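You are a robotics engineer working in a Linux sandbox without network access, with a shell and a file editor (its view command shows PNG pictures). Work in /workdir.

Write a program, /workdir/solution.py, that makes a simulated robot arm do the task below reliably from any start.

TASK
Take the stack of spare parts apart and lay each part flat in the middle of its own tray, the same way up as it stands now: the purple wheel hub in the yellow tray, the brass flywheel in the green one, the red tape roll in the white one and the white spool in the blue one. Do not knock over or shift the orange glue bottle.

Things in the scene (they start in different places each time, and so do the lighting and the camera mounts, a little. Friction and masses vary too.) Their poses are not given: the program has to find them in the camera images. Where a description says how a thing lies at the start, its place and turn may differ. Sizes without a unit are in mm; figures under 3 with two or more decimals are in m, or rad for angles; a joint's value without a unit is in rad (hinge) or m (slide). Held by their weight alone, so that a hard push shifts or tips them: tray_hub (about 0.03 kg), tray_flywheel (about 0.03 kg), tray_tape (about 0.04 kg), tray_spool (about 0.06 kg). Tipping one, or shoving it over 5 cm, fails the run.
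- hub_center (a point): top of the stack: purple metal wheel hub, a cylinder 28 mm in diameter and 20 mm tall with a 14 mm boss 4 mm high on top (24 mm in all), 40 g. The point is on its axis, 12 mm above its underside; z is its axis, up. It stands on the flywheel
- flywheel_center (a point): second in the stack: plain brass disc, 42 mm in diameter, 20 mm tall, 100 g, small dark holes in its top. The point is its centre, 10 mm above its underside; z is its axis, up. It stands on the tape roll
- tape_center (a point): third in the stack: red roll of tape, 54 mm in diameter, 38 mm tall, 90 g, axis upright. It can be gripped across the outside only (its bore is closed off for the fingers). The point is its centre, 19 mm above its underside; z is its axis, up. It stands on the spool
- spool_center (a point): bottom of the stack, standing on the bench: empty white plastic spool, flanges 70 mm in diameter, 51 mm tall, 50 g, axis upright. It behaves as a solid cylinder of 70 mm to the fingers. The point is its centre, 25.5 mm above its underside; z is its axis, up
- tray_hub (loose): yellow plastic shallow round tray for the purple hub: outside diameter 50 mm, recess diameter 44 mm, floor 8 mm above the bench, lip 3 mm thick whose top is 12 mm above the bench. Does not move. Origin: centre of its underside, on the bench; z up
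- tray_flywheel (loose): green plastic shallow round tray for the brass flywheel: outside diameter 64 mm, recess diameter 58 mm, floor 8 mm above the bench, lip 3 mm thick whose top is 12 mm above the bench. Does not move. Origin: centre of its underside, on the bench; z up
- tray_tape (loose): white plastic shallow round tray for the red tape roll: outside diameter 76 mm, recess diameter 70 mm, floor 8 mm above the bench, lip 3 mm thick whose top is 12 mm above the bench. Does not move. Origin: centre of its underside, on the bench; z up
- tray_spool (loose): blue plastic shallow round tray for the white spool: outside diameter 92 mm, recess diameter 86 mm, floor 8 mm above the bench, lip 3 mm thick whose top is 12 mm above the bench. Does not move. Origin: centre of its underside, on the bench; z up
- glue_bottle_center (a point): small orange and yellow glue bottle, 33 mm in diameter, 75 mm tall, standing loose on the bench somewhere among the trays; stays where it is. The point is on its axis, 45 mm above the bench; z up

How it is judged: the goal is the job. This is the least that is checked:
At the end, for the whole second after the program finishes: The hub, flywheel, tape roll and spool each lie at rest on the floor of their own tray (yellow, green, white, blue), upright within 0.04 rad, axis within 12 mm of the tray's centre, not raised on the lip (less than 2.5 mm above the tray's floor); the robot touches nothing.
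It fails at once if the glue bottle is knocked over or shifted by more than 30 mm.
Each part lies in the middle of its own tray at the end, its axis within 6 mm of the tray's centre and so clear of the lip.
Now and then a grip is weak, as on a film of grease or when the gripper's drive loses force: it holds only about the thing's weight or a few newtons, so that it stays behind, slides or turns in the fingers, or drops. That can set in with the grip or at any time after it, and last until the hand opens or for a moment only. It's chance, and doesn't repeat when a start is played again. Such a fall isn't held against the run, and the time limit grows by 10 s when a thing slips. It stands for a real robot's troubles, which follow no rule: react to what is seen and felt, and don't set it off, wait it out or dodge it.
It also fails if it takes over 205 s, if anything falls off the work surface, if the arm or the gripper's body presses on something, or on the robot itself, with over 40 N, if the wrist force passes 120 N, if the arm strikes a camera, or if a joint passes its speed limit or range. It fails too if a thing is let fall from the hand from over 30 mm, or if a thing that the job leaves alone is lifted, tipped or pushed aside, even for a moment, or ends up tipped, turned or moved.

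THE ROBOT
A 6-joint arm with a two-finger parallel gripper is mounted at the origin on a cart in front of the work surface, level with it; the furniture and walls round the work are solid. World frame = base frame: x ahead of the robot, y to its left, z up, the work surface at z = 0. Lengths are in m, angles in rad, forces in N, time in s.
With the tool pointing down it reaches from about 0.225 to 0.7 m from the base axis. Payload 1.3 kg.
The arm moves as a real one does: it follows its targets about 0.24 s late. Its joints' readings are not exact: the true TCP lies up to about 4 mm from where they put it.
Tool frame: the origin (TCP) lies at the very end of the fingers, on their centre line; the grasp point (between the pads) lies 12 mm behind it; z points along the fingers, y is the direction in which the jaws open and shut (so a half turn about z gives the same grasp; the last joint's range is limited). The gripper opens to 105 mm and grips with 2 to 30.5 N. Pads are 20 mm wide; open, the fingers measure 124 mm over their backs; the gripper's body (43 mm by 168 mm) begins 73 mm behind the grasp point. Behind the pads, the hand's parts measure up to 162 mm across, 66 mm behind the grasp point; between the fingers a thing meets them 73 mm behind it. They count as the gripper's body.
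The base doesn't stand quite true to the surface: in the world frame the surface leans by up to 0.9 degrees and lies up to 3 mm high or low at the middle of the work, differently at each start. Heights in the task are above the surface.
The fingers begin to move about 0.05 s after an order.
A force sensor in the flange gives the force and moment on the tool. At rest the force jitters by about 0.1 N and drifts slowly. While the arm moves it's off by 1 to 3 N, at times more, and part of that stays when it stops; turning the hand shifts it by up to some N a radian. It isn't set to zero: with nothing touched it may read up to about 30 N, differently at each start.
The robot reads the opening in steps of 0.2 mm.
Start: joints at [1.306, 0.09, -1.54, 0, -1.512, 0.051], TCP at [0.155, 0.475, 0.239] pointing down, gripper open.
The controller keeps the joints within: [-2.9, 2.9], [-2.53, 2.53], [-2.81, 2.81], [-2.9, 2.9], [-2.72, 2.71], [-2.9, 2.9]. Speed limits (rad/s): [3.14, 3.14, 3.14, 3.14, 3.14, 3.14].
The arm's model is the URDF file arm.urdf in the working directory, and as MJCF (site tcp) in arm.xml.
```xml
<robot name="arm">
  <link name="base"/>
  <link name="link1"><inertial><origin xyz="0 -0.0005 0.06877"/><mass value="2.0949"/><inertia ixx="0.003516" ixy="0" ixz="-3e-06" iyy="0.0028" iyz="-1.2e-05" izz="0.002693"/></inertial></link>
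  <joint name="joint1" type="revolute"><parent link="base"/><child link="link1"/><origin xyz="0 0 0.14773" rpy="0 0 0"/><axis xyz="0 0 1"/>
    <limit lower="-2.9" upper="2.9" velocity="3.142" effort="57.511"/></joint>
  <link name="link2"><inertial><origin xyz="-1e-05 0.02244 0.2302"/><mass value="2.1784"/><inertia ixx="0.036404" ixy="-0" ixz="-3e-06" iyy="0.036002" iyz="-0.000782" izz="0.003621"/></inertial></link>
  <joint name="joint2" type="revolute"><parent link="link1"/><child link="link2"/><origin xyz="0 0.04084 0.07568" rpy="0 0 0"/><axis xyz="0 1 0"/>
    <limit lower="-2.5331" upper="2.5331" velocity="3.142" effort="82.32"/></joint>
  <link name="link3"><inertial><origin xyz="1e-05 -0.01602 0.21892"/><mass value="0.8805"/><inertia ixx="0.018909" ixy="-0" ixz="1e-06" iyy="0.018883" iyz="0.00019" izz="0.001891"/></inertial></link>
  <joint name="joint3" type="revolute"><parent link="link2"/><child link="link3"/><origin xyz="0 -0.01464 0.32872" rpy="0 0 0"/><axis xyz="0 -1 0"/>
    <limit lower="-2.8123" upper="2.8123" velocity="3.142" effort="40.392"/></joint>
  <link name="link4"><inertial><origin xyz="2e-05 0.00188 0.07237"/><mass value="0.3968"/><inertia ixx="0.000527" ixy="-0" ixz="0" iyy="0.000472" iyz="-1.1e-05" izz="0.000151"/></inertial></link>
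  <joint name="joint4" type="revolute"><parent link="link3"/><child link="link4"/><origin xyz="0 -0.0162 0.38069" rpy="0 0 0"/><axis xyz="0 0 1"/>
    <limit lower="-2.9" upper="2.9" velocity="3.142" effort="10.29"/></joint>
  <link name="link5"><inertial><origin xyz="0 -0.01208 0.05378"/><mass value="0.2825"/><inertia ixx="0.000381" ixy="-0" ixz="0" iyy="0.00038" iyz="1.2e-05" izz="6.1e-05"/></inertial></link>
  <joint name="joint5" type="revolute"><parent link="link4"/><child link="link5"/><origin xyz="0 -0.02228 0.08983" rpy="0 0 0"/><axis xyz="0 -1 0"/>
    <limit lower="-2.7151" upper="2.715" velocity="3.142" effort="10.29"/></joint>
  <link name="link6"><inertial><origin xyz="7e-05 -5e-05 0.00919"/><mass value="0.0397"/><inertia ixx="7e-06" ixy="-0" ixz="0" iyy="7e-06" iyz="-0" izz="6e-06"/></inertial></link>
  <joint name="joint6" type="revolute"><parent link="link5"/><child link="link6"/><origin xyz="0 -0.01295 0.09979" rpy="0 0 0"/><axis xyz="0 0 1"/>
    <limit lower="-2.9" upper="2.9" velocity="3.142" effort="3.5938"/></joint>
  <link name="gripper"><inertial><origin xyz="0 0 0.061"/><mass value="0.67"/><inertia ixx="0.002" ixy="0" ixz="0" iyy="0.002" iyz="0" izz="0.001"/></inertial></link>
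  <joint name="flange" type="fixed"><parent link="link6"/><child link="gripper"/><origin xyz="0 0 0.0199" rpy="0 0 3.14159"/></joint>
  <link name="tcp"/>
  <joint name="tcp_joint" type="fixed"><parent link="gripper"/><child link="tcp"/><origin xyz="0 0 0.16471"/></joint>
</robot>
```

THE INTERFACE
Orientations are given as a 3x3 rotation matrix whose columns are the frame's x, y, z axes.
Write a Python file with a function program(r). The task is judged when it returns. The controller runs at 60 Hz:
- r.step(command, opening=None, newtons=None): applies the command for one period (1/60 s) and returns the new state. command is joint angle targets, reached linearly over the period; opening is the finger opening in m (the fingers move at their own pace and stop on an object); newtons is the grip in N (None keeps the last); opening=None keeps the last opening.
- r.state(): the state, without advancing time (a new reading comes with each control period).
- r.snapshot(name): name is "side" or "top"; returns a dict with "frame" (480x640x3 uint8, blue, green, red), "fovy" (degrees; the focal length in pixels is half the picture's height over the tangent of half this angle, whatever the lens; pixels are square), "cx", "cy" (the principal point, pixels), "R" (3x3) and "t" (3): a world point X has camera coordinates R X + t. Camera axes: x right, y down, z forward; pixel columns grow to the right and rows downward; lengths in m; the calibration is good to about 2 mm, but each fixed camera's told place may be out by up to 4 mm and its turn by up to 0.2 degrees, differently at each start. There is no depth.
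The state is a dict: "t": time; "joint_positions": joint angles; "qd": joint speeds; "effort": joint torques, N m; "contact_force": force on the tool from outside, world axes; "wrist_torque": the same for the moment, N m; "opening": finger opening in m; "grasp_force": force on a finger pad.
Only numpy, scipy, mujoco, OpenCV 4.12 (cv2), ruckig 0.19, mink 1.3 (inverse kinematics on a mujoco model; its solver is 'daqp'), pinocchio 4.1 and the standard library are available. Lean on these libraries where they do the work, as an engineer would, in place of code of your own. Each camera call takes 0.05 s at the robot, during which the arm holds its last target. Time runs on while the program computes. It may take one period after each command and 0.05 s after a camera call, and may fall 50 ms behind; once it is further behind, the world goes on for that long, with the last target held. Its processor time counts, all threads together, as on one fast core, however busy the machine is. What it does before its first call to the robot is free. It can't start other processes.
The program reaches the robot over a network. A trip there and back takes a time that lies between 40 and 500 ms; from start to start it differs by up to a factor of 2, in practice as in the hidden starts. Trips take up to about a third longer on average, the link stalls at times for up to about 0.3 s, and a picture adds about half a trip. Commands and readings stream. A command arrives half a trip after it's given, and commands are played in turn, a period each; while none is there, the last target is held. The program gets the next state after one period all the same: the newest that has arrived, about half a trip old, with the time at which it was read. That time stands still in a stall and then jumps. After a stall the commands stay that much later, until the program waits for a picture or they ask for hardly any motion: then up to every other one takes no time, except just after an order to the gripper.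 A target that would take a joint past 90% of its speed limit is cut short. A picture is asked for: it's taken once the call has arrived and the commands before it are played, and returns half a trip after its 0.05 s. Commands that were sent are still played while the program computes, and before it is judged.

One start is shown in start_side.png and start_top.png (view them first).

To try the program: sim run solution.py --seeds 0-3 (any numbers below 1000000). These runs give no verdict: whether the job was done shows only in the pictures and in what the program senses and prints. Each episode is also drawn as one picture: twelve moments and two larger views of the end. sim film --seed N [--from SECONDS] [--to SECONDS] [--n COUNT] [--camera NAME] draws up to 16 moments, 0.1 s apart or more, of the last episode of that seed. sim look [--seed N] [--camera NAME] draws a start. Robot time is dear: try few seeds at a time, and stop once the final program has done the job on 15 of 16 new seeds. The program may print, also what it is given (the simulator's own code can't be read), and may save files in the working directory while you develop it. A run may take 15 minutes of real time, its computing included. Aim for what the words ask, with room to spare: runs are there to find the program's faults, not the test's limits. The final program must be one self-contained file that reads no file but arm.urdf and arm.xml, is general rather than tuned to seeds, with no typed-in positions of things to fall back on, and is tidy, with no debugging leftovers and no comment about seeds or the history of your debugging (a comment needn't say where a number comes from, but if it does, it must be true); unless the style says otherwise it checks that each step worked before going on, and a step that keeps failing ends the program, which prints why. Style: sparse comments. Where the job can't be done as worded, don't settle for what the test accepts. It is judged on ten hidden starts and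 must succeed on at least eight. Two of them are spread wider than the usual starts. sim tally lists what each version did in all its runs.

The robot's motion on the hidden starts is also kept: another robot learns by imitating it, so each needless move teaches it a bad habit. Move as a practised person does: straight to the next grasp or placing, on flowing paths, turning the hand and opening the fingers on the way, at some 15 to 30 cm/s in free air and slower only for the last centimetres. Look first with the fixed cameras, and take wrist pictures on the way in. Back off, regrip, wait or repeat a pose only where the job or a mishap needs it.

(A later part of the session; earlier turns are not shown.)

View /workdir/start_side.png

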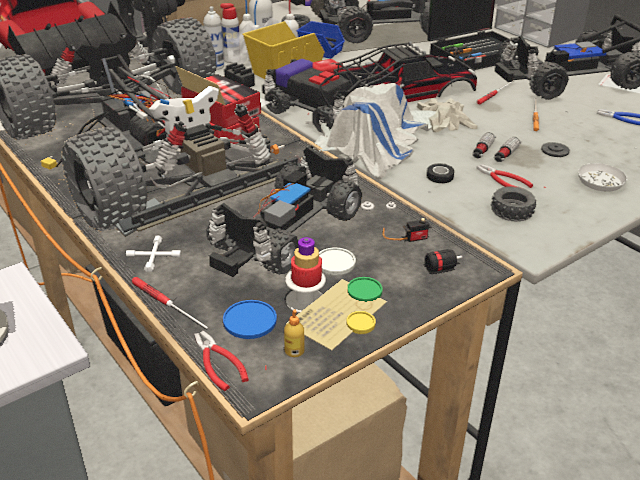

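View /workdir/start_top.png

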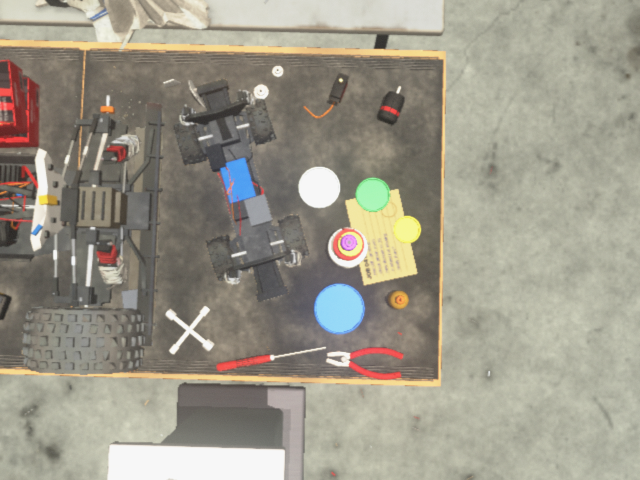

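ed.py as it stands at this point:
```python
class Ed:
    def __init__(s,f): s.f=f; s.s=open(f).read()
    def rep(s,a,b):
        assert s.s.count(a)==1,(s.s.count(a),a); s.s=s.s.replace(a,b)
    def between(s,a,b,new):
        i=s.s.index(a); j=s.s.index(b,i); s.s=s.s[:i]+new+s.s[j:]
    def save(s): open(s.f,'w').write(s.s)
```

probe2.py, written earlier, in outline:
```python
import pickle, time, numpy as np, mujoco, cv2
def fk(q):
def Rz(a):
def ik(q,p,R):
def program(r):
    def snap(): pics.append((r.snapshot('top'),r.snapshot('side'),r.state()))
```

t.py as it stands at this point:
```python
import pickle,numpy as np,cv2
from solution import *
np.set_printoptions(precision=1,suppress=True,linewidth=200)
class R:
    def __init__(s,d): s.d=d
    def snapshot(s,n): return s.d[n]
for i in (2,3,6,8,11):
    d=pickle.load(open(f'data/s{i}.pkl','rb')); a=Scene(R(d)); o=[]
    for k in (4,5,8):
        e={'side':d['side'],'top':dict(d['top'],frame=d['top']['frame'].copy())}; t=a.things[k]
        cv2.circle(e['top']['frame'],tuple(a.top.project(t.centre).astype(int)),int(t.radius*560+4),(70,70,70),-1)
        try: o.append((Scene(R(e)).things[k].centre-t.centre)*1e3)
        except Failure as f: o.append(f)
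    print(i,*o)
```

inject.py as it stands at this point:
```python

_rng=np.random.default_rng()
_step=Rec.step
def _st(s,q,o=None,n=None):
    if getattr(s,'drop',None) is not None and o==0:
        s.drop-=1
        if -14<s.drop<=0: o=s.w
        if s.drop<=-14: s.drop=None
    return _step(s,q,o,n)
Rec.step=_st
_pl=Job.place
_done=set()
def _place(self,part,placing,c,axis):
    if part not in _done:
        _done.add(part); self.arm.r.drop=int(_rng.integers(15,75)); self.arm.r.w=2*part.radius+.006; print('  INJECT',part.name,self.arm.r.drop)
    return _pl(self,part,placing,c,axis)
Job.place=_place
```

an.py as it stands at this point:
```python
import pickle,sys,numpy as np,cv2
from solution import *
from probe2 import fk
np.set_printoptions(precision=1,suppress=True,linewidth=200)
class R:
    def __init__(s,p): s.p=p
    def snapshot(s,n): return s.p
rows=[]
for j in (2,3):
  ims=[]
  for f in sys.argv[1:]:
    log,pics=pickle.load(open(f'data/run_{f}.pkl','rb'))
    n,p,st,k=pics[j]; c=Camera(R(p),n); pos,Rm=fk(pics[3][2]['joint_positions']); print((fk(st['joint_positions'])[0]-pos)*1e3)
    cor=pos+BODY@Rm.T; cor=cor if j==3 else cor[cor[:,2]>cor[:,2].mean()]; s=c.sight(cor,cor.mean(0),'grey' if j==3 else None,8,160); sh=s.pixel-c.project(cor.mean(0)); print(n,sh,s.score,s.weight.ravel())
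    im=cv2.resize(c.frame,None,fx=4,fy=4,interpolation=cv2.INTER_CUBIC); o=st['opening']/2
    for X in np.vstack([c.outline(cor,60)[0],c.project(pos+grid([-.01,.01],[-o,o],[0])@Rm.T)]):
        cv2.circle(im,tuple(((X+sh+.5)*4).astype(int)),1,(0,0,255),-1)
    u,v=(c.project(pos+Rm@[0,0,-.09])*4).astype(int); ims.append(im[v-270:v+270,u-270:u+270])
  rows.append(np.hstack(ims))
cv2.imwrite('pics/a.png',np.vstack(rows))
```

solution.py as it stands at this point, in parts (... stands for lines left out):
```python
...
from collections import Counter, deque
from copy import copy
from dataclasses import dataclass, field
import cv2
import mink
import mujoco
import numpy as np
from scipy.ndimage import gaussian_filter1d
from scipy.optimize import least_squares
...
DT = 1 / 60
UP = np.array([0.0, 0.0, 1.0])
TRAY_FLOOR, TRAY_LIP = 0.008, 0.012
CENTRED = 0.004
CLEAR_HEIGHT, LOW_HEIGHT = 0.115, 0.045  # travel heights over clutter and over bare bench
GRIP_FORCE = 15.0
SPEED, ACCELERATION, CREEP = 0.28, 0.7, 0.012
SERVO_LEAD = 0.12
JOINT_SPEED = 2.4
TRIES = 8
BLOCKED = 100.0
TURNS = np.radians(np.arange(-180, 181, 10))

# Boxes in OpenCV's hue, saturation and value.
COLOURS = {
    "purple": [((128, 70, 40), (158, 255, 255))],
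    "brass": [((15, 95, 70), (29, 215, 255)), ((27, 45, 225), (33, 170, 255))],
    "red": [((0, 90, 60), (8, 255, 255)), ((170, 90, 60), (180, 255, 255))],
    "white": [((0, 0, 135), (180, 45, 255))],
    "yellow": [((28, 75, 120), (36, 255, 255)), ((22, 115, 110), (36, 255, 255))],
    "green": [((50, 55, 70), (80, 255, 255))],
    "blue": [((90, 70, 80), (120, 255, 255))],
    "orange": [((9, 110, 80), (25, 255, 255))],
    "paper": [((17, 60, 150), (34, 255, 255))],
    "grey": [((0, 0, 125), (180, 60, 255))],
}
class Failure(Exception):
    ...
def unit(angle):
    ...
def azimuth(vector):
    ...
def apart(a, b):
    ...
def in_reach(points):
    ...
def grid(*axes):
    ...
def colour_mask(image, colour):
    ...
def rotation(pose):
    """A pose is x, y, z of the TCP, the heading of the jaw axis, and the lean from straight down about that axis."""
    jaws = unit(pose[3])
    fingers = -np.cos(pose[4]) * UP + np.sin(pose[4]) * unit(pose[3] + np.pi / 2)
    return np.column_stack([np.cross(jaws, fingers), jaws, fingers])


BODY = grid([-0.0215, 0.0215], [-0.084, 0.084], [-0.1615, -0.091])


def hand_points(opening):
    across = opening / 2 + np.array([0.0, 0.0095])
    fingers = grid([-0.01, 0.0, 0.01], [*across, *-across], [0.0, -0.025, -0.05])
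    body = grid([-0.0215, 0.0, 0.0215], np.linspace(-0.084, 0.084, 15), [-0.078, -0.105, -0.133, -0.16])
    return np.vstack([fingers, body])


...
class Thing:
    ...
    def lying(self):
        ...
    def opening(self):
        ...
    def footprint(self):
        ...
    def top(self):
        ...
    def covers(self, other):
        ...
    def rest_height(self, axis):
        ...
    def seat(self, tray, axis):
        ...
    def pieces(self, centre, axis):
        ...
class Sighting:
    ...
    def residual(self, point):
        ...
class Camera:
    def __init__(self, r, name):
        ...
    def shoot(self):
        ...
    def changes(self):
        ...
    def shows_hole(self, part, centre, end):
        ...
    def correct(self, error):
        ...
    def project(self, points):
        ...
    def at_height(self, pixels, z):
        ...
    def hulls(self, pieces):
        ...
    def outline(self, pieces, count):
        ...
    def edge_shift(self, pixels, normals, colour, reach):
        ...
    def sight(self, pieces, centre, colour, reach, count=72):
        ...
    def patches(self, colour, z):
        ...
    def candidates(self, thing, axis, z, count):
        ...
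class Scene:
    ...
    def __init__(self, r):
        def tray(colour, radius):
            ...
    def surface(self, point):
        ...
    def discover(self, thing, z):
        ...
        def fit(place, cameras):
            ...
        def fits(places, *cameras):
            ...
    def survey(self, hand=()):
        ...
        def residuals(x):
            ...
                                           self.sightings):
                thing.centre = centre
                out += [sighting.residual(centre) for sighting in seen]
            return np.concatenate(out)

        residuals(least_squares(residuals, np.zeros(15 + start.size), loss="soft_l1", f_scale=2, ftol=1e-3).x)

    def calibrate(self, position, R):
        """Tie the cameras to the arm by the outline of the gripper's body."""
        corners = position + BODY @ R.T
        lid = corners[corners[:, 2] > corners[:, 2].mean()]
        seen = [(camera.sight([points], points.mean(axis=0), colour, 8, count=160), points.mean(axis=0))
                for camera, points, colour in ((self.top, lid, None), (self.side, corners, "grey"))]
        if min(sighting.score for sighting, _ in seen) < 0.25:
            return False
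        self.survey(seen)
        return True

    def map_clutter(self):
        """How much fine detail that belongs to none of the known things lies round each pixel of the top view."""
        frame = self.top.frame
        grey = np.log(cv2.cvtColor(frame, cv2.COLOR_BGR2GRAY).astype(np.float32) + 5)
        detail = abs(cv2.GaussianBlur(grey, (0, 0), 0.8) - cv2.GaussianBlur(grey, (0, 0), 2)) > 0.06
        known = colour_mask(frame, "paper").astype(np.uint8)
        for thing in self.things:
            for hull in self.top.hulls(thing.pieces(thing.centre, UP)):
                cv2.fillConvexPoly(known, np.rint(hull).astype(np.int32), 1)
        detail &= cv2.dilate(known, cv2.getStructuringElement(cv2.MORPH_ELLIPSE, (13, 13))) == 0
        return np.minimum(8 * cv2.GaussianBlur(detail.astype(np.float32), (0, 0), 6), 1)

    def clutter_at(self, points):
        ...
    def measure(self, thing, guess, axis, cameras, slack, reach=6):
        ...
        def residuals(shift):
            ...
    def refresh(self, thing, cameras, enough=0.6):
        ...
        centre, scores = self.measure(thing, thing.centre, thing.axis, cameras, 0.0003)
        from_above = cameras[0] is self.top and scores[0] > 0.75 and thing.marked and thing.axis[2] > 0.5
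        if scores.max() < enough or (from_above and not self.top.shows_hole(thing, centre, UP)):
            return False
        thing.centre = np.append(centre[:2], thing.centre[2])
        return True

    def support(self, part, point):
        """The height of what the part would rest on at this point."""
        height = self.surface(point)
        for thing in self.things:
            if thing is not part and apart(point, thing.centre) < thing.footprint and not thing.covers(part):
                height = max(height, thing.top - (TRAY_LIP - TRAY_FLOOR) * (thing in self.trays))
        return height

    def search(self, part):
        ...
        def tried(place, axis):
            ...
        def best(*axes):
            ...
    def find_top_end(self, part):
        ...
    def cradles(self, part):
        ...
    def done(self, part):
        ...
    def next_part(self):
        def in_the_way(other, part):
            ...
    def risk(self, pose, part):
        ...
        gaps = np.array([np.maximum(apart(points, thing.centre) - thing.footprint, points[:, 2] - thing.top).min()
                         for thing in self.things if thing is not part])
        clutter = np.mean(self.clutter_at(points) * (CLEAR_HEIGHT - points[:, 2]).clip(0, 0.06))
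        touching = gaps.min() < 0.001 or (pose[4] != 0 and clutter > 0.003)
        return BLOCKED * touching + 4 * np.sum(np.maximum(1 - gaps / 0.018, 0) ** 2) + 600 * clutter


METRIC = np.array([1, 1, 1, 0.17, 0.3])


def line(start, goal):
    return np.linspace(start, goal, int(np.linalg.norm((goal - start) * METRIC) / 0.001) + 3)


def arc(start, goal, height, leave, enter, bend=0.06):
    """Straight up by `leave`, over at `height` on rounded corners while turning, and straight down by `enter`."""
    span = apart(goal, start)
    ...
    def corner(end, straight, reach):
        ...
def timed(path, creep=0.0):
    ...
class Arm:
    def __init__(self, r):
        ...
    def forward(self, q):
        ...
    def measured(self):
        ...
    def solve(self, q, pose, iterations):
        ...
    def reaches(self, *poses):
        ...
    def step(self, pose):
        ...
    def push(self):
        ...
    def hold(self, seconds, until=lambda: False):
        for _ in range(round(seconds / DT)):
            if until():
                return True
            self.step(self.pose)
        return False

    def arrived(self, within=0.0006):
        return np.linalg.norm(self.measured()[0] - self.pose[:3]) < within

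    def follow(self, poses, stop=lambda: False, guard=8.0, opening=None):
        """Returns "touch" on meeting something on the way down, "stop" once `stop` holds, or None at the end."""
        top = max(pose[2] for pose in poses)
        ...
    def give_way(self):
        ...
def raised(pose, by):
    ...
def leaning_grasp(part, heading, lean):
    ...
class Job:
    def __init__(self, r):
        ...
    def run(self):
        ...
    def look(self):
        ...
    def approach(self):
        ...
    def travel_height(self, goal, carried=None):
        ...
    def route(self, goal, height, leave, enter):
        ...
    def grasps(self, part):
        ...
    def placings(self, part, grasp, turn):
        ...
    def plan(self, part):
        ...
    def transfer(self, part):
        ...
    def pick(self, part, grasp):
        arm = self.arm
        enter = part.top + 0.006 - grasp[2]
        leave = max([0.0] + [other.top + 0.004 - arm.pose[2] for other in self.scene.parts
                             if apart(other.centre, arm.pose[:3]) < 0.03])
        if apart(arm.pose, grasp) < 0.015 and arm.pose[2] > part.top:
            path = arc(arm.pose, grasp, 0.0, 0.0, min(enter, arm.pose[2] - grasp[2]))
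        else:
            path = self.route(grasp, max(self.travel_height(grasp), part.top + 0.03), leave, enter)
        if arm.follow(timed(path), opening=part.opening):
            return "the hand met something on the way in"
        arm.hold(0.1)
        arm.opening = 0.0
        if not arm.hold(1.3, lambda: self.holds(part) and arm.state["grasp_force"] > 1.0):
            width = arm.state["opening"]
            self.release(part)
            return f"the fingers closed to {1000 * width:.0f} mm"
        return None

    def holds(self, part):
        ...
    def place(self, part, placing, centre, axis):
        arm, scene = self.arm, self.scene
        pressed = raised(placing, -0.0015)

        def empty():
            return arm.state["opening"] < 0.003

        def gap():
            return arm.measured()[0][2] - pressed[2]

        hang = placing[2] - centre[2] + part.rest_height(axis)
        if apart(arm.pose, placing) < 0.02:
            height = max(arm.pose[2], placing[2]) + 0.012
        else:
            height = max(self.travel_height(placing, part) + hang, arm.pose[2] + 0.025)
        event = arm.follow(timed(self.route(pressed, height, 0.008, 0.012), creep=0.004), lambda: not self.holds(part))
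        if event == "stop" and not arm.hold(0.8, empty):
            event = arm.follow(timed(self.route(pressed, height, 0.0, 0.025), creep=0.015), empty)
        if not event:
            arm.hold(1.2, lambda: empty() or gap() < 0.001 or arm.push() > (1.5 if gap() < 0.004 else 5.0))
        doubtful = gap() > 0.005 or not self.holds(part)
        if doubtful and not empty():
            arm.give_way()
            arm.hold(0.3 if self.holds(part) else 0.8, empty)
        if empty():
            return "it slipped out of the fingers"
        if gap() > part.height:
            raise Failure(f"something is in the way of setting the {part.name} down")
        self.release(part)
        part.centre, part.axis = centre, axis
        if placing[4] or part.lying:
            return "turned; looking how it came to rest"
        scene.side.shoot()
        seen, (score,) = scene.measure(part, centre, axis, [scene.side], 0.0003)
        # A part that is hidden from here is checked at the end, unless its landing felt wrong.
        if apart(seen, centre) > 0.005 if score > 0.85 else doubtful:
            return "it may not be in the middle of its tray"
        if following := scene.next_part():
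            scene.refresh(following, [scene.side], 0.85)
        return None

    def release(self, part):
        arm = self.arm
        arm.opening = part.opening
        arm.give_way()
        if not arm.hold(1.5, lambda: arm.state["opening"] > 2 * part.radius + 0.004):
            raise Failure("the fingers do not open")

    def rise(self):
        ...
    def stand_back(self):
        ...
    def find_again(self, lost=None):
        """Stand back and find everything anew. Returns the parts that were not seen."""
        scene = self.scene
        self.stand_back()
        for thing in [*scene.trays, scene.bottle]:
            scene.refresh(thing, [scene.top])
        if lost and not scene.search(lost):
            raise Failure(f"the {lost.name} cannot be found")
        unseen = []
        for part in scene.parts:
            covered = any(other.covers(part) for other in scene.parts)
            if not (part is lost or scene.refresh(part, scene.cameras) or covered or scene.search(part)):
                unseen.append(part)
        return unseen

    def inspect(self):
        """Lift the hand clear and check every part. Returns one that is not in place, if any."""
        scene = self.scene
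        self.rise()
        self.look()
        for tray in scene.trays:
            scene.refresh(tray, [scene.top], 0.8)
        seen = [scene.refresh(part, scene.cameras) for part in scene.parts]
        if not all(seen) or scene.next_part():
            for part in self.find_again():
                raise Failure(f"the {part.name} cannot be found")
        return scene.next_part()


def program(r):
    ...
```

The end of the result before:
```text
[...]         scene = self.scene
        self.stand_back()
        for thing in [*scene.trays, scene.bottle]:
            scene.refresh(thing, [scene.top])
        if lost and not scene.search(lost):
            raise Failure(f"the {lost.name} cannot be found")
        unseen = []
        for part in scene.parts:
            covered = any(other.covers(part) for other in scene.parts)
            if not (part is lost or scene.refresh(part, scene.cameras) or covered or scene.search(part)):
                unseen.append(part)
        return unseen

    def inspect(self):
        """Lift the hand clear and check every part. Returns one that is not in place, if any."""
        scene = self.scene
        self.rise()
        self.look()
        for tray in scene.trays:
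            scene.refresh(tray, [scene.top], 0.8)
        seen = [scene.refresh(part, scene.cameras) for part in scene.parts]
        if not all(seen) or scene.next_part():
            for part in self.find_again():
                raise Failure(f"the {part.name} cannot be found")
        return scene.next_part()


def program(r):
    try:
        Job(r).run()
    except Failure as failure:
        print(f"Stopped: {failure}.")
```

```bash
cd /workdir; python - <<'E'
from ed import Ed
e=Ed('solution.py')
e.rep('''BODY = grid([-0.0215, 0.0215], [-0.084, 0.084], [-0.1615, -0.091])


''','')
e.rep('''METRIC = np.array([1, 1, 1, 0.17, 0.3])


''','')
e.rep("\n# Boxes in OpenCV's",'''METRIC = np.array([1, 1, 1, 0.17, 0.3])  # path length per unit of each pose coordinate
# The corners of the gripper's casing in the tool frame.
CASING = np.array([(x, y, z) for x in (-0.0215, 0.0215) for y in (-0.084, 0.084) for z in (-0.1615, -0.091)])

# Boxes in OpenCV's''')
e.rep("position + BODY @","position + CASING @")
e.rep("BLOCKED = 100.0","BLOCKED = 100.0  # the cost of a pose that would touch something")
e.rep("def arrived(self, within=0.0006):","def arrived(self):"); e.rep("self.pose[:3]) < within","self.pose[:3]) < 0.0006")
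e.rep("    def support(self",'''    def relocate(self, thing):
        """Find a tray or the bottle, which a falling part may have knocked aside. A hidden one keeps its place."""
        if not self.refresh(thing, [self.top]):
            for place in self.top.candidates(thing, UP, thing.centre[2], 3):
                centre, (score,) = self.measure(thing, place, UP, [self.top], 0.0003)
                if score > 0.6 and apart(centre, thing.centre) < 0.05:
                    thing.centre = centre
                    return

    def support(self''')
e.rep('''        for thing in [*scene.trays, scene.bottle]:
            scene.refresh(thing, [scene.top])''','''        for thing in [*scene.trays, scene.bottle]:
            scene.relocate(thing)''')
e.rep('''            for part in self.find_again():
                raise Failure(f"the {part.name} cannot be found")''','''            if unseen := self.find_again():
                raise Failure(f"the {unseen[0].name} cannot be found")''')
e.rep('''        leave = max([0.0] + [other.top + 0.004 - arm.pose[2] for other in self.scene.parts
                             if apart(other.centre, arm.pose[:3]) < 0.03])
''','''        beside = [other.top + 0.004 for other in self.scene.parts if apart(other.centre, arm.pose[:3]) < 0.03]
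        leave = max(0.035, arm.pose[2], *beside) - arm.pose[2]
''')
e.between("            height = max(arm.pose[2], placing[2]) + 0.012","        if event == \"stop\"",'''            leave, height = 0.008, max(arm.pose[2], placing[2]) + 0.012
        else:
            # Straight up at first, so that a part that stays behind is not dragged off what it stands on.
            leave = part.top + 0.002 - arm.pose[2]
            height = max(self.travel_height(placing, part) + hang, part.top + 0.022)
        event = arm.follow(timed(self.route(pressed, height, leave, 0.012), creep=0.004), lambda: not self.holds(part))
''')
e.rep('''            return "it slipped out of the fingers"
''','''            return None if self.left_behind(part) else "it slipped out of the fingers"
''')
e.rep("    def release(self",'''    def left_behind(self, part):
        arm, scene = self.arm, self.scene
        if part.axis[2] < 0.5:
            return False
        scene.side.shoot()
        if not scene.refresh(part, [scene.side], 0.8):
            return False
        print(f"{part.name}: it stayed behind")
        arm.opening = part.opening
        arm.hold(0.4, lambda: apart(arm.pose[:3], part.centre) > 0.05)
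        return True

    def release(self''')
e.rep('''        if apart(seen, centre) > 0.005 if score > 0.85 else doubtful:''','''        if (apart(seen, centre) > 0.005) if score > 0.85 else doubtful:''')
e.save()
h=Ed('harness.py'); h.rep("BODY","CASING"); h.save()
E
sed 's/int(_rng.integers(15,75))/2/' inject.py | cat solution.py harness.py - > dev.py
sed "s/if part not in _done:/if part not in _done and part.name!='hub':/" inject.py | cat solution.py harness.py - > dev2.py
sim run dev.py --seeds 15; sim run dev2.py --seeds 16-18
```

```text
seed 15: ran (49.94 s, 1.06 s of it while the program computed)
  peaks (forces smoothed over 0.04 s; joint_speed as a share of its limit): {'wrist_N': 16.6, 'joint_speed': 0.34}
  printed:
      calib [70, 78] [ 0. -0.] [-0.1 -0.1] hub moved [ 1.9 -2.4 -0.4] plane [-2.8  1.9  8.8]
      INJECT hub 2
      release hub push -2.5 err [ 1.3 -0.7 -0.4] 27.3 15.0
      t=13.7 hub shift [2.1 0.4 0. ] [74.]
      WEAK hub 7.9 [(0, 29), (4, 28), (0, 34), (15, 27), (15, 27), (15, 27), (15, 27), (15, 27), (15, 27), (15, 27), (15, 27), (15, 27), (15, 27), (15, 27), (15, 27), (15, 27), (15, 27), (15, 27), (15, 27), (15, 27), (15, 27)]
    hub: it may not be in the middle of its tray
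      search hub True [ 500.8 -282.9   14.3] [  0.   0. 100.] above 16.9 [100.   73.6] 0.65
      INJECT flywheel 2
      release flywheel push -2.2 err [ 1.9 -0.5 -0.5] 39.9 15.0
      t=26.1 flywheel shift [ 1.6 -0.1  0. ] [99.]
      WEAK flywheel 20.2 [(1, 41), (0, 48), (15, 40), (15, 40), (15, 40), (15, 40), (15, 40), (15, 40), (15, 40), (15, 40), (15, 40), (15, 40), (15, 40), (15, 40), (15, 40), (15, 40), (15, 40), (15, 40), (15, 40), (15, 40), (15, 40), (15, 40)]
      INJECT tape roll 2
      release tape roll push -4.9 err [ 1.3 -0.4 -0.6] 53.8 15.0
      t=34.8 tape roll shift [1.7 0.8 0. ] [86.]
      WEAK tape roll 28.9 [(1, 55), (0, 60), (15, 54), (15, 54), (15, 54), (15, 54), (15, 54), (15, 54), (15, 54), (15, 54), (15, 54), (15, 54), (15, 54), (15, 54), (15, 54), (15, 54), (15, 54), (15, 54), (15, 54), (15, 54), (15, 54)]
      INJECT spool 2
      release spool push -3.5 err [ 1.1 -0.6 -0.5] 69.7 15.0
      WEAK spool 37.6 [(16, 70), (0, 74), (0, 76), (15, 70), (15, 70), (15, 70), (15, 70), (15, 70), (15, 70), (15, 70), (15, 70), (15, 70), (15, 70), (15, 70), (15, 70), (15, 70), (15, 70), (15, 70), (15, 70), (15, 70)]
      t=44.9 yellow tray shift [-0.  -0.3  0. ] [49.]
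      t=44.9 blue tray shift [-0.4  0.3 -0. ] [43.]
      t=44.9 flywheel shift [ 2.7  1.8 -0.2] [100.  83.]
      t=44.9 tape roll shift [ 2.2  1.3 -0.1] [82. 86.]
    Done. Off centre: hub 3.0 mm, flywheel 3.1 mm, tape roll 2.5 mm, spool 0.5 mm
      finished at 44.925
      top-view error [2.1 2.5] [3.2 2. ] [2.1 2.3] [2.  0.6]
       data/run_871410669.pkl
seed 15 drawn, picture: /workdir/pics/film_37_15.png
1 run
seed 16: ran (95.48 s, 3.12 s of it while the program computed)
  peaks (forces smoothed over 0.04 s; joint_speed as a share of its limit): {'wrist_N': 6.13, 'joint_speed': 0.47}
  printed:
      calib [75, 66] [ 0.  -0.1] [-0.1  0.1] hub moved [-1.4 -1.7  6.2] plane [ 4.8 -0.6 -1.5]
      t=8.4 hub shift [-0.8 -4.6 -0. ] [100.]
    hub: it stayed behind
      WEAK hub 7.1 [(15, 28), (3, 28), (2, 28), (0, 3), (0, 0)]
      t=11.5 hub shift [ 1.3 -5.2 -0. ] [100.]
    hub: it stayed behind
      WEAK hub 10.2 [(14, 28), (4, 28), (3, 28), (0, 10), (0, 0)]
      release hub push 2.2 err [ 0.4 -0.2  2.2] 27.3 15.0
      t=16.5 flywheel shift [-1.4 -1.8 -0. ] [60.]
      INJECT flywheel 64
      t=20.9 flywheel shift [3.2 4.9 0. ] [26.]
      WEAK flywheel 18.8 [(15, 40), (15, 40), (15, 40), (15, 40), (15, 40), (0, 47), (0, 34)]
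    flywheel: it slipped out of the fingers
      t=24.8 green tray shift [ 0.7 -2.2  0. ] [96.]
      t=24.8 glue bottle shift [-1.9  0.4  0. ] [54.]
      t=24.8 glue bottle shift [-0.4  1.3  0. ] [54.]
      t=24.8 glue bottle shift [ 4.  -8.5  0. ] [44.]
      t=24.8 glue bottle shift [ 0.5 -1.8 -0. ] [12.]
      search flywheel True [ 660.1 -360.3   24. ] [-50.   86.6   0. ] above 19.1 [88.9 98.6] 0.58
      t=25.1 hub shift [ 2.1  0.5 -0.2] [100. 100.]
      release flywheel push 1.5 err [ 0.1 -0.   1.2] 40.4 15.0
    flywheel: turned; looking how it came to rest
      t=38.1 glue bottle shift [-0.4 -0.8 -0. ] [50.]
      t=38.1 glue bottle shift [-1.2 -1.4 -0. ] [50.]
      t=38.1 glue bottle shift [ 0.5 -2.  -0. ] [12.]
      t=38.1 glue bottle shift [ 3.4 -2.5 -0. ] [20.]
      search flywheel True [ 618.7 -314.1   20.9] [  -0.   -0. -100.] above 16.1 [100. 100.] 0.38
      release flywheel push 0.0 err [ 0.1 -0.   0.9] 40.4 15.0
    flywheel: turned; looking how it came to rest
      t=50.9 glue bottle shift [-1.1  0.4  0. ] [56.]
      t=50.9 glue bottle shift [-0.2 -0.2 -0. ] [46.]
      t=50.9 glue bottle shift [ 0.5 -1.9 -0. ] [12.]
      t=50.9 glue bottle shift [ 2.8 -7.2 -0. ] [21.]
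      search flywheel True [ 620.4 -311.5   31.1] [-50.  -86.6  -0. ] above 26.3 [ 95.8 100. ] 0.77
      release flywheel push -0.0 err [ 0.1 -0.1  0.9] 40.4 15.0
    flywheel: turned; looking how it came to rest
      t=63.6 glue bottle shift [-1.4  0.5  0. ] [43.]
      t=63.6 glue bottle shift [-1.3 -1.3 -0. ] [54.]
      t=63.6 glue bottle shift [ 0.5 -1.9 -0. ] [12.]
      t=63.6 glue bottle shift [ 3.6  1.8 -0. ] [21.]
      search flywheel True [ 620.6 -311.4   20.9] [  0.   0. 100.] above 16.1 [100. 100.] 0.88
      INJECT tape roll 18
      t=68.4 tape roll shift [-5.9  1.3 -0. ] [81.]
    tape roll: it stayed behind
      WEAK tape roll 67.0 [(16, 54), (15, 54), (0, 60), (0, 22)]
      release tape roll push 2.0 err [ 0.2 -0.3  2.2] 53.8 15.0
      t=73.6 spool shift [-10.3  -6.1  -0. ] [13.]
      INJECT spool 36
      t=77.9 spool shift [  1.8 -12.7  -0. ] [71.]
      WEAK spool 76.1 [(16, 70), (15, 70), (15, 70), (0, 75), (0, 59), (0, 6)]
    spool: it slipped out of the fingers
      t=81.1 glue bottle shift [-0.6 -0.6 -0. ] [51.]
      t=81.1 glue bottle shift [0.4 0.6 0. ] [67.]
      search spool True [ 514.5 -276.1   28.6] [  0.   0. 100.] above 23.8 [100.   70.5] 0.79
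      release spool push 0.3 err [ 0.1 -0.   1. ] 69.7 15.0
      t=88.2 spool shift [-2.2 -1.6 -0. ] [96.]
      t=90.1 blue tray shift [0.3 0.1 0. ] [46.]
      t=90.1 spool shift [-2.2 -1.6 -0. ] [49. 96.]
    Done. Off centre: hub 2.2 mm, flywheel 2.1 mm, tape roll 1.5 mm, spool 2.7 mm
      finished at 90.0833
      top-view error [2.4 1.1] [1.8 1.2] [0.8 2. ] [-0.4  0.1]
       data/run_457828460.pkl
seed 17: ran (57.82 s, 1.48 s of it while the program computed)
  peaks (forces smoothed over 0.04 s; joint_speed as a share of its limit): {'wrist_N': 14.85, 'joint_speed': 0.43}
  printed:
      calib [73, 54] [ 0. -0.] [-0.1  0. ] hub moved [ 2.4 -2.   1.9] plane [ 0.6 -0.5  8.6]
      release hub push 1.1 err [0.6 0.3 1. ] 27.8 4.6
      WEAK hub 7.8 [(14, 28), (6, 28), (5, 28), (5, 28), (5, 28), (5, 28), (5, 28), (5, 28), (5, 28), (5, 28), (5, 28)]
      INJECT flywheel 64
      t=15.5 flywheel shift [2.3 5.5 0. ] [25.]
      WEAK flywheel 13.2 [(15, 40), (15, 40), (15, 40), (15, 40), (15, 40), (0, 44), (0, 48)]
    flywheel: it slipped out of the fingers
      search flywheel True [ 471.2 -233.3   11.2] [  0.   0. 100.] above 9.9 [100.   70.8] 0.79
      t=19.0 spool shift [0.  0.5 0.2] [51. 54.]
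      release flywheel push 1.8 err [ 0.2 -0.1  1.4] 40.2 15.0
      t=25.6 flywheel shift [-2.2 -2.2 -0. ] [94.]
      INJECT tape roll 34
      t=30.2 tape roll shift [-12.1  -9.7  -0. ] [100.]
    tape roll: it stayed behind
      WEAK tape roll 28.4 [(15, 54), (15, 54), (15, 54), (0, 59), (0, 44), (0, 4)]
      release tape roll push -8.2 err [ 1.2 -1.  -0.5] 53.8 15.0
      t=35.7 spool shift [-4.5  5.5  0. ] [63.]
      WEAK tape roll 32.2 [(15, 54), (15, 54), (15, 54), (15, 54), (7, 54), (15, 54), (15, 54), (15, 54), (15, 54), (15, 54), (15, 54), (15, 54), (15, 54)]
      INJECT spool 29
      t=40.2 spool shift [-1.5  2.3  0. ] [76.]
      WEAK spool 38.2 [(0, 80), (15, 70), (15, 70), (0, 72), (0, 71), (0, 48)]
    spool: it slipped out of the fingers
      search spool True [ 600.5 -356.3   26.1] [  0.   0. 100.] above 25.9 [62.7 77.2] 1.14
      t=44.3 flywheel shift [-1.7 -1.4 -0.1] [93. 96.]
      release spool push 2.2 err [ 0.3 -0.2  1.4] 69.7 15.0
      t=53.0 green tray shift [-0.  -0.1 -0. ] [64.]
      t=53.0 blue tray shift [ 0.5 -0.   0. ] [17.]
    Done. Off centre: hub 0.8 mm, flywheel 1.7 mm, tape roll 1.0 mm, spool 1.0 mm
      finished at 52.9833
      top-view error [0.2 1. ] [-1.3 -1.1] [0.4 1.7] [0.2 0.4]
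       data/run_987476715.pkl
seed 18: ran (73.55 s, 1.7 s of it while the program computed)
  peaks (forces smoothed over 0.04 s; joint_speed as a share of its limit): {'wrist_N': 16.64, 'joint_speed': 0.44}
  printed:
      calib [61, 59] [ 9.9 -4.4] [-1.  -0.1] hub moved [-1.4 -4.5  3.2] plane [2.1 4.  5.3]
      release hub push 2.0 err [ 0.4 -0.1  2.4] 27.5 15.0
      INJECT flywheel 46
      t=15.8 flywheel shift [1.4 6.3 0. ] [35.]
      WEAK flywheel 13.7 [(15, 40), (15, 40), (15, 40), (15, 40), (0, 44), (0, 44), (0, 10)]
    flywheel: it slipped out of the fingers
      t=18.9 green tray shift [ 0.1 -0.1 -0. ] [68.]
      search flywheel True [ 466.1 -202.3   11.6] [  0.   0. 100.] above 9.5 [100.   66.4] 0.54
      t=19.4 hub shift [-0.1  1.9 -0. ] [100. 100.]
      release flywheel push 0.2 err [0.1 0.  1. ] 40.2 15.0
      t=25.9 flywheel shift [-4.3 -1.2 -0. ] [72.]
      WEAK flywheel 22.2 [(1, 64), (2, 64), (15, 40), (15, 40), (15, 40), (15, 40), (15, 40), (15, 40), (15, 40), (15, 40), (15, 40), (15, 40), (15, 40)]
      INJECT tape roll 17
      t=30.0 tape roll shift [-5.   2.4 -0. ] [100.]
    tape roll: it stayed behind
      WEAK tape roll 28.4 [(0, 57), (15, 54), (0, 58), (0, 51), (0, 4)]
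      release tape roll push -2.6 err [ 1.4 -0.8 -0.5] 53.8 15.0
      t=35.2 tape roll shift [0.7 2.2 0. ] [100.]
      t=35.2 spool shift [-0.6 -1.6 -0. ] [64.]
      WEAK tape roll 31.8 [(0, 55), (15, 54), (15, 54), (15, 54), (15, 54), (15, 54), (11, 54), (15, 54), (15, 54), (15, 54), (15, 54), (15, 54)]
      INJECT spool 28
      t=39.3 spool shift [-8.4  5.5 -0. ] [63.]
      WEAK spool 37.5 [(0, 74), (15, 70), (15, 70), (0, 75), (0, 57), (0, 8)]
    spool: it slipped out of the fingers
      t=43.0 green tray shift [-0. -0. -0.] [68.]
      t=43.0 white tray shift [ 2.  -1.6  0. ] [100.]
      search spool True [ 521.2 -274.3   26.3] [  0.   0. 100.] above 24.4 [100.   62.6] 0.68
      t=43.3 flywheel shift [-4.1  0.1 -0.1] [62. 72.]
      t=43.3 tape roll shift [ 1.2  2.9 -0.1] [ 93. 100.]
      release flywheel push 2.7 err [ 0.8 -0.2  1.6] 40.2 15.0
      t=48.2 flywheel shift [-0.1  0.9  0. ] [68.]
      release spool push 2.0 err [ 0.3 -0.1  1.9] 69.7 15.0
      t=54.0 spool shift [0.3 1.9 0. ] [100.]
      t=56.0 yellow tray shift [-0.2  0.1 -0. ] [50.]
      t=56.0 green tray shift [ 0.1 -0.1  0. ] [36.]
      t=56.0 blue tray shift [ 0.2 -0.   0. ] [51.]
      t=56.0 spool shift [0.3 2.  0. ] [57. 99.]
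      t=60.0 green tray shift [0. 0. 0.] [68.]
      release tape roll push 1.7 err [ 0.8 -0.6  1.5] 53.8 15.0
      t=68.0 green tray shift [0.  0.1 0. ] [68.]
      t=68.0 white tray shift [-1.4  0.9 -0. ] [48.]
    Done. Off centre: hub 2.1 mm, flywheel 2.1 mm, tape roll 1.3 mm, spool 2.6 mm
      finished at 68.0167
      top-view error [-0.3  2.3] [0.8 2.3] [1.5 1.3] [-0.6  2.8]
       data/run_30332287.pkl
seed 16 drawn, picture: /workdir/pics/film_40_16.png
seed 17 drawn, picture: /workdir/pics/film_40_17.png
seed 18 drawn, picture: /workdir/pics/film_40_18.png
3 run
```

```bash
cd /workdir; sed -i 's/BODY/CASING/; s/c.sight(cor,/c.sight([cor],/; s/c.outline(cor,/c.outline([cor],/' an.py; python an.py 30332287 987476715 457828460 871410669
```

View /workdir/pics/a.png

```text
[ 0. -0.  0.]
top [-4.2 -0.3] 0.63125 [-1.   0.4  1.4  3.4]
[ 0. -0.  0.]
top [-1.5  2.5] 0.73125 [-1.8  0.7  1.3  3.5]
[ 0.  -0.   0.1]
top [1.5 1.2] 0.75 [-1.7  0.7  1.4  3.5]
[ 0.  -0.   0.1]
top [-1.8  0.4] 0.70625 [-2.1  0.3  0.5  3.4]
[0. 0. 0.]
side [-3.1 -1.5] 0.5881249999999999 [-2.3 -0.9 -1.3  3.3]
[0. 0. 0.]
side [-1.6  2. ] 0.5578125 [-2.4 -1.1 -1.5  3.1]
[0. 0. 0.]
side [-0.1  0.6] 0.625 [-2.2 -1.1 -1.4  2.9]
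[0. 0. 0.]
side [-1.9  0.7] 0.8096875000000001 [-1.9 -1.5 -2.4  3. ]
```

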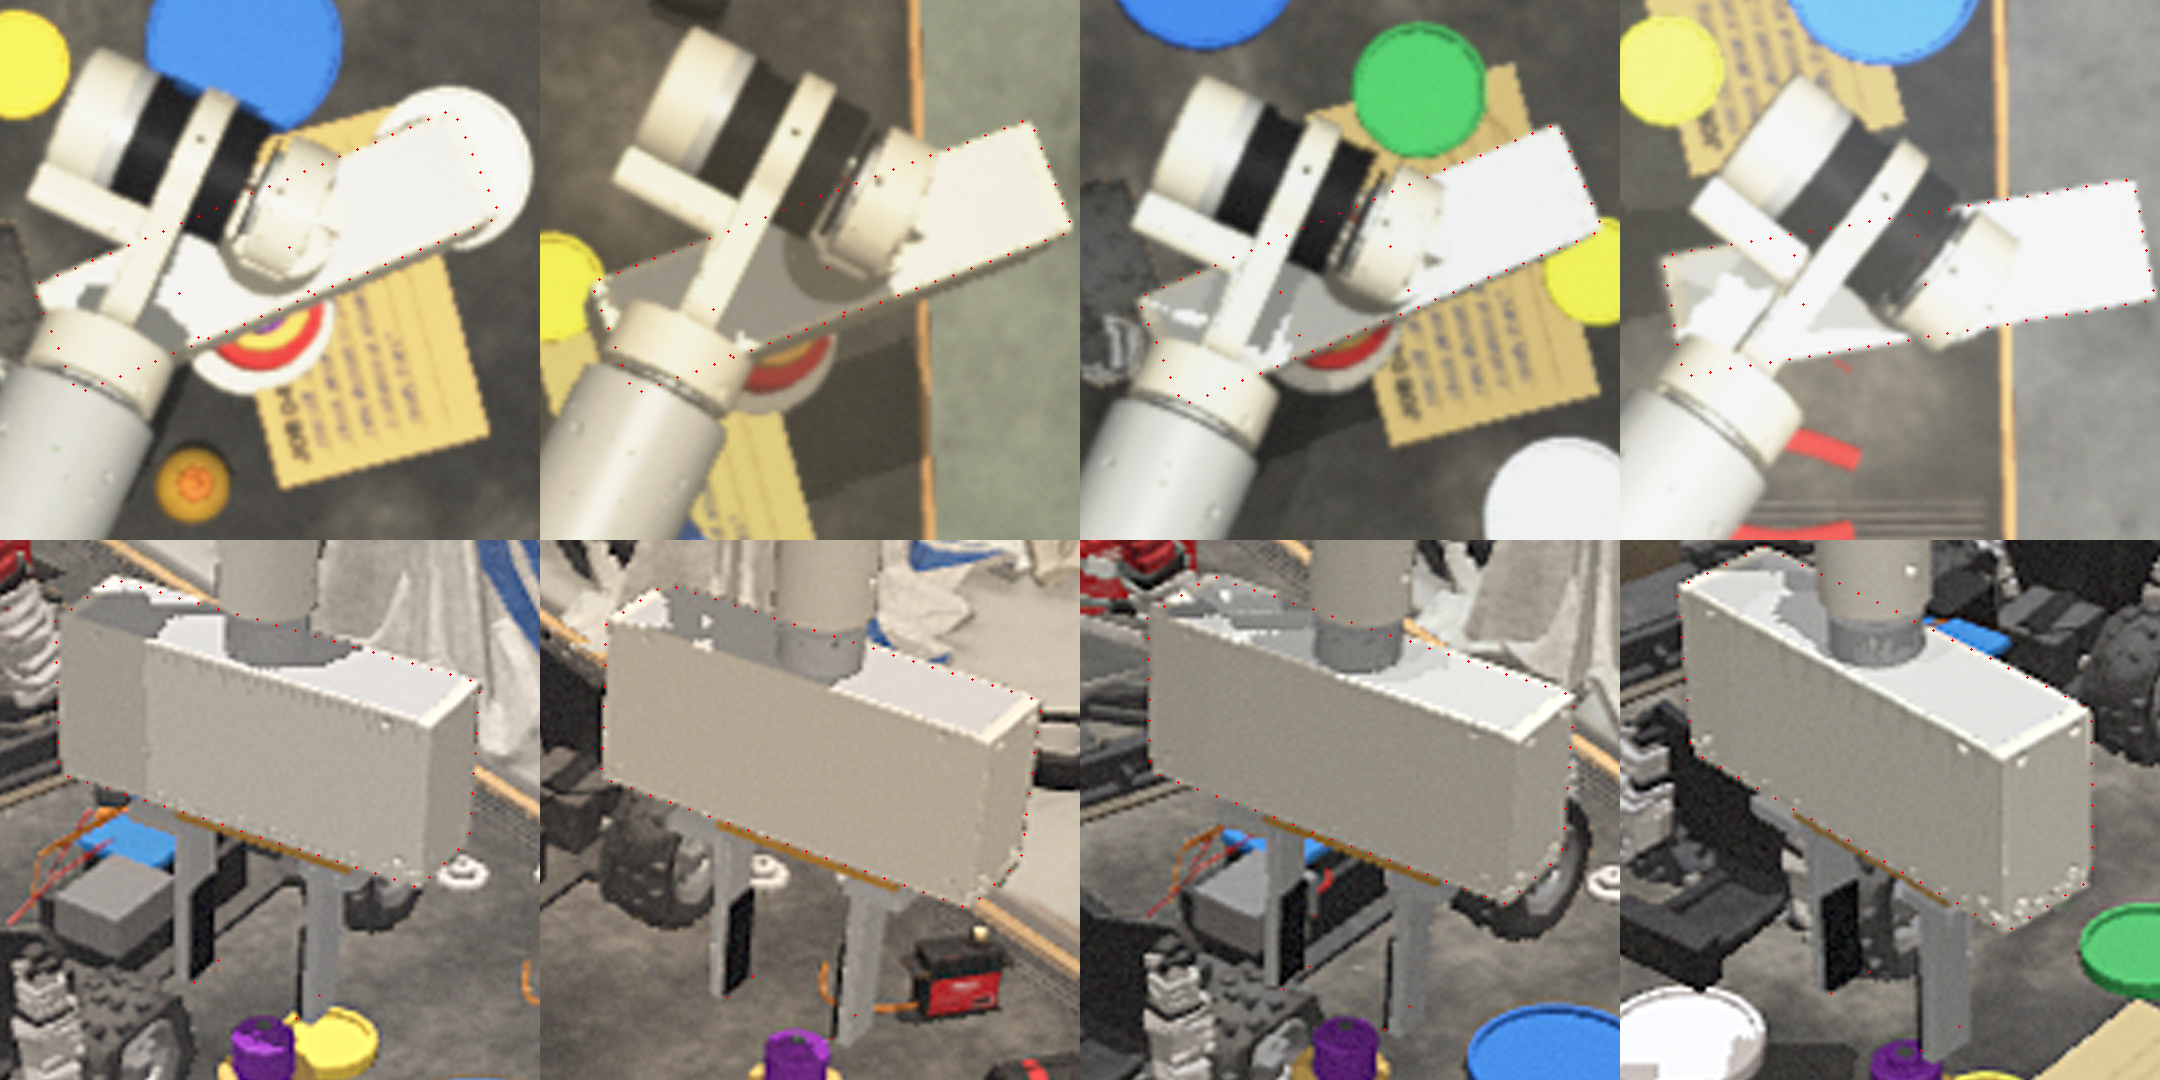

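```bash
cd /workdir; python - <<'E'
from ed import Ed
e=Ed('solution.py')
e.between("    def calibrate(","    def map_clutter",'''    def calibrate(self, position, R):
        """Tie the cameras to the arm by the outline of the gripper's casing. Says whether the two views agree."""
        corners = position + CASING @ R.T
        lid = corners[corners[:, 2] > corners[:, 2].mean()]
        hand = []
        for camera, points, colour, reach in (self.side, corners, "grey", 9), (self.top, lid, None, 5):
            middle = points.mean(axis=0)
            hand.append((camera.sight([points], middle, colour, reach, count=160), middle))
            self.survey(hand)
        return all(seen.score > 0.25 and np.linalg.norm(seen.residual(middle)) < 3 for seen, middle in hand)

''')
e.save()
E
cat > t.py <<'E'
import pickle,glob,time,numpy as np
from solution import *
from probe2 import fk
np.set_printoptions(precision=1,suppress=True,linewidth=200)
class R:
    def __init__(s,p): s.p=iter(p)
    def snapshot(s,n): return next(s.p)[1]
for f in sorted(glob.glob('data/run_*.pkl')):
    log,pics=pickle.load(open(f,'rb')); sc=Scene(R(pics)); sc.top.frame=pics[2][1]['frame']; sc.side.frame=pics[3][1]['frame']; b=sc.parts[0].centre.copy()
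    H=[]; sv=sc.survey; sc.survey=lambda h:(H.append((h,sc.parts[0].centre.copy())),sv(h)); t=time.process_time()
    ok=sc.calibrate(*fk(pics[3][2]['joint_positions']))
    print(f[9:],ok,(sc.parts[0].centre-b)*1e3,(sc.parts[0].centre-H[1][1])*1e3,*[(int(s.score*100),round(float(np.linalg.norm(s.residual(m))),1)) for s,m in H[0][0]],round(time.process_time()-t,2))
E
python t.py
```

```text
120062431.pkl True [-0.8 -2.2  1.8] [-1.4 -2.1  1.7] (57, 0.3) (71, 0.5) 0.09
140841927.pkl True [-0.4 -3.   1.9] [-1.7 -2.   2. ] (73, 0.3) (64, 0.3) 0.1
151952399.pkl True [ 1.3 -3.9  2. ] [-1.6 -2.3  1.9] (72, 0.3) (71, 0.2) 0.1
160808849.pkl True [-1.4 -2.9  2.9] [-2.1 -3.1  2.4] (65, 0.3) (60, 0.3) 0.09
226867493.pkl True [-0.4 -3.1  2. ] [-1.7 -2.1  2.1] (72, 0.3) (64, 0.3) 0.1
247947719.pkl True [ 1.1 -2.   0.7] [-0.5 -0.9  0.7] (69, 0.1) (70, 0.1) 0.1
30332287.pkl True [-1.1 -7.   3.8] [-3.9 -4.9  4.2] (57, 0.5) (65, 0.5) 0.13
31197732.pkl True [-0.4 -5.5  2.8] [-2.9 -3.6  3.3] (59, 0.2) (68, 0.5) 0.11
313690018.pkl True [-2.  -2.4  1.9] [-2.3 -2.4  2.2] (61, 0.4) (64, 0.5) 0.11
314248641.pkl True [ 1.3 -3.9  2.1] [-1.6 -2.3  2. ] (74, 0.3) (71, 0.2) 0.12
321035570.pkl True [-3.  -5.4 -1.1] [-2.5 -2.6  2.3] (54, 0.3) (78, 0.2) 0.11
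412165275.pkl True [ 1.3 -3.9  2. ] [-1.6 -2.3  1.9] (74, 0.3) (73, 0.2) 0.1
457828460.pkl True [-1.5 -1.7  5.4] [-3.3 -4.   3.6] (63, 0.6) (75, 0.5) 0.13
494836116.pkl True [ 0.3  1.3 -1.1] [ 0.4  1.3 -0.9] (68, 0.6) (70, 0.8) 0.11
513598259.pkl True [ 1.7 -0.4 -0.3] [ 0.   0.7 -0.3] (71, 0.5) (76, 0.5) 0.11
574037024.pkl True [-2.2 -4.6  2.2] [-2.2 -3.4  3.1] (64, 0.3) (70, 0.7) 0.14
57992808.pkl True [-1.4 -2.9  2.8] [-2.  -3.1  2.4] (66, 0.3) (59, 0.3) 0.12
620867074.pkl True [-1.1  0.4  1.8] [-1.2 -0.6  0.8] (57, 0.6) (75, 0.8) 0.08
645082869.pkl True [ 0.3  1.3 -1. ] [ 0.4  1.3 -0.9] (69, 0.6) (70, 0.8) 0.1
672421030.pkl True [-3.1 -5.3 -0.6] [-2.6 -2.8  2.5] (52, 0.3) (77, 0.2) 0.12
680341680.pkl True [-0.8 -2.2  1.8] [-1.4 -2.1  1.7] (57, 0.3) (71, 0.5) 0.09
818467383.pkl True [-0.5 -5.1  1.4] [-2.3 -2.6  2.5] (70, 0.3) (68, 0.3) 0.11
864085851.pkl True [ 2.  -2.1  3.8] [-1.5 -2.4  2.2] (64, 0.4) (67, 0.5) 0.18
871410669.pkl True [ 1.8 -2.5 -0.9] [-0.2  0.   0.1] (77, 0.4) (70, 0.2) 0.15
885771779.pkl True [ 2.1 -2.4 -1.5] [ 0.2  0.1 -0.1] (66, 0.2) (75, 0.1) 0.13
987476715.pkl True [ 2.4 -2.   1.4] [-0.8 -0.7  0.6] (54, 0.4) (72, 0.1) 0.12
```

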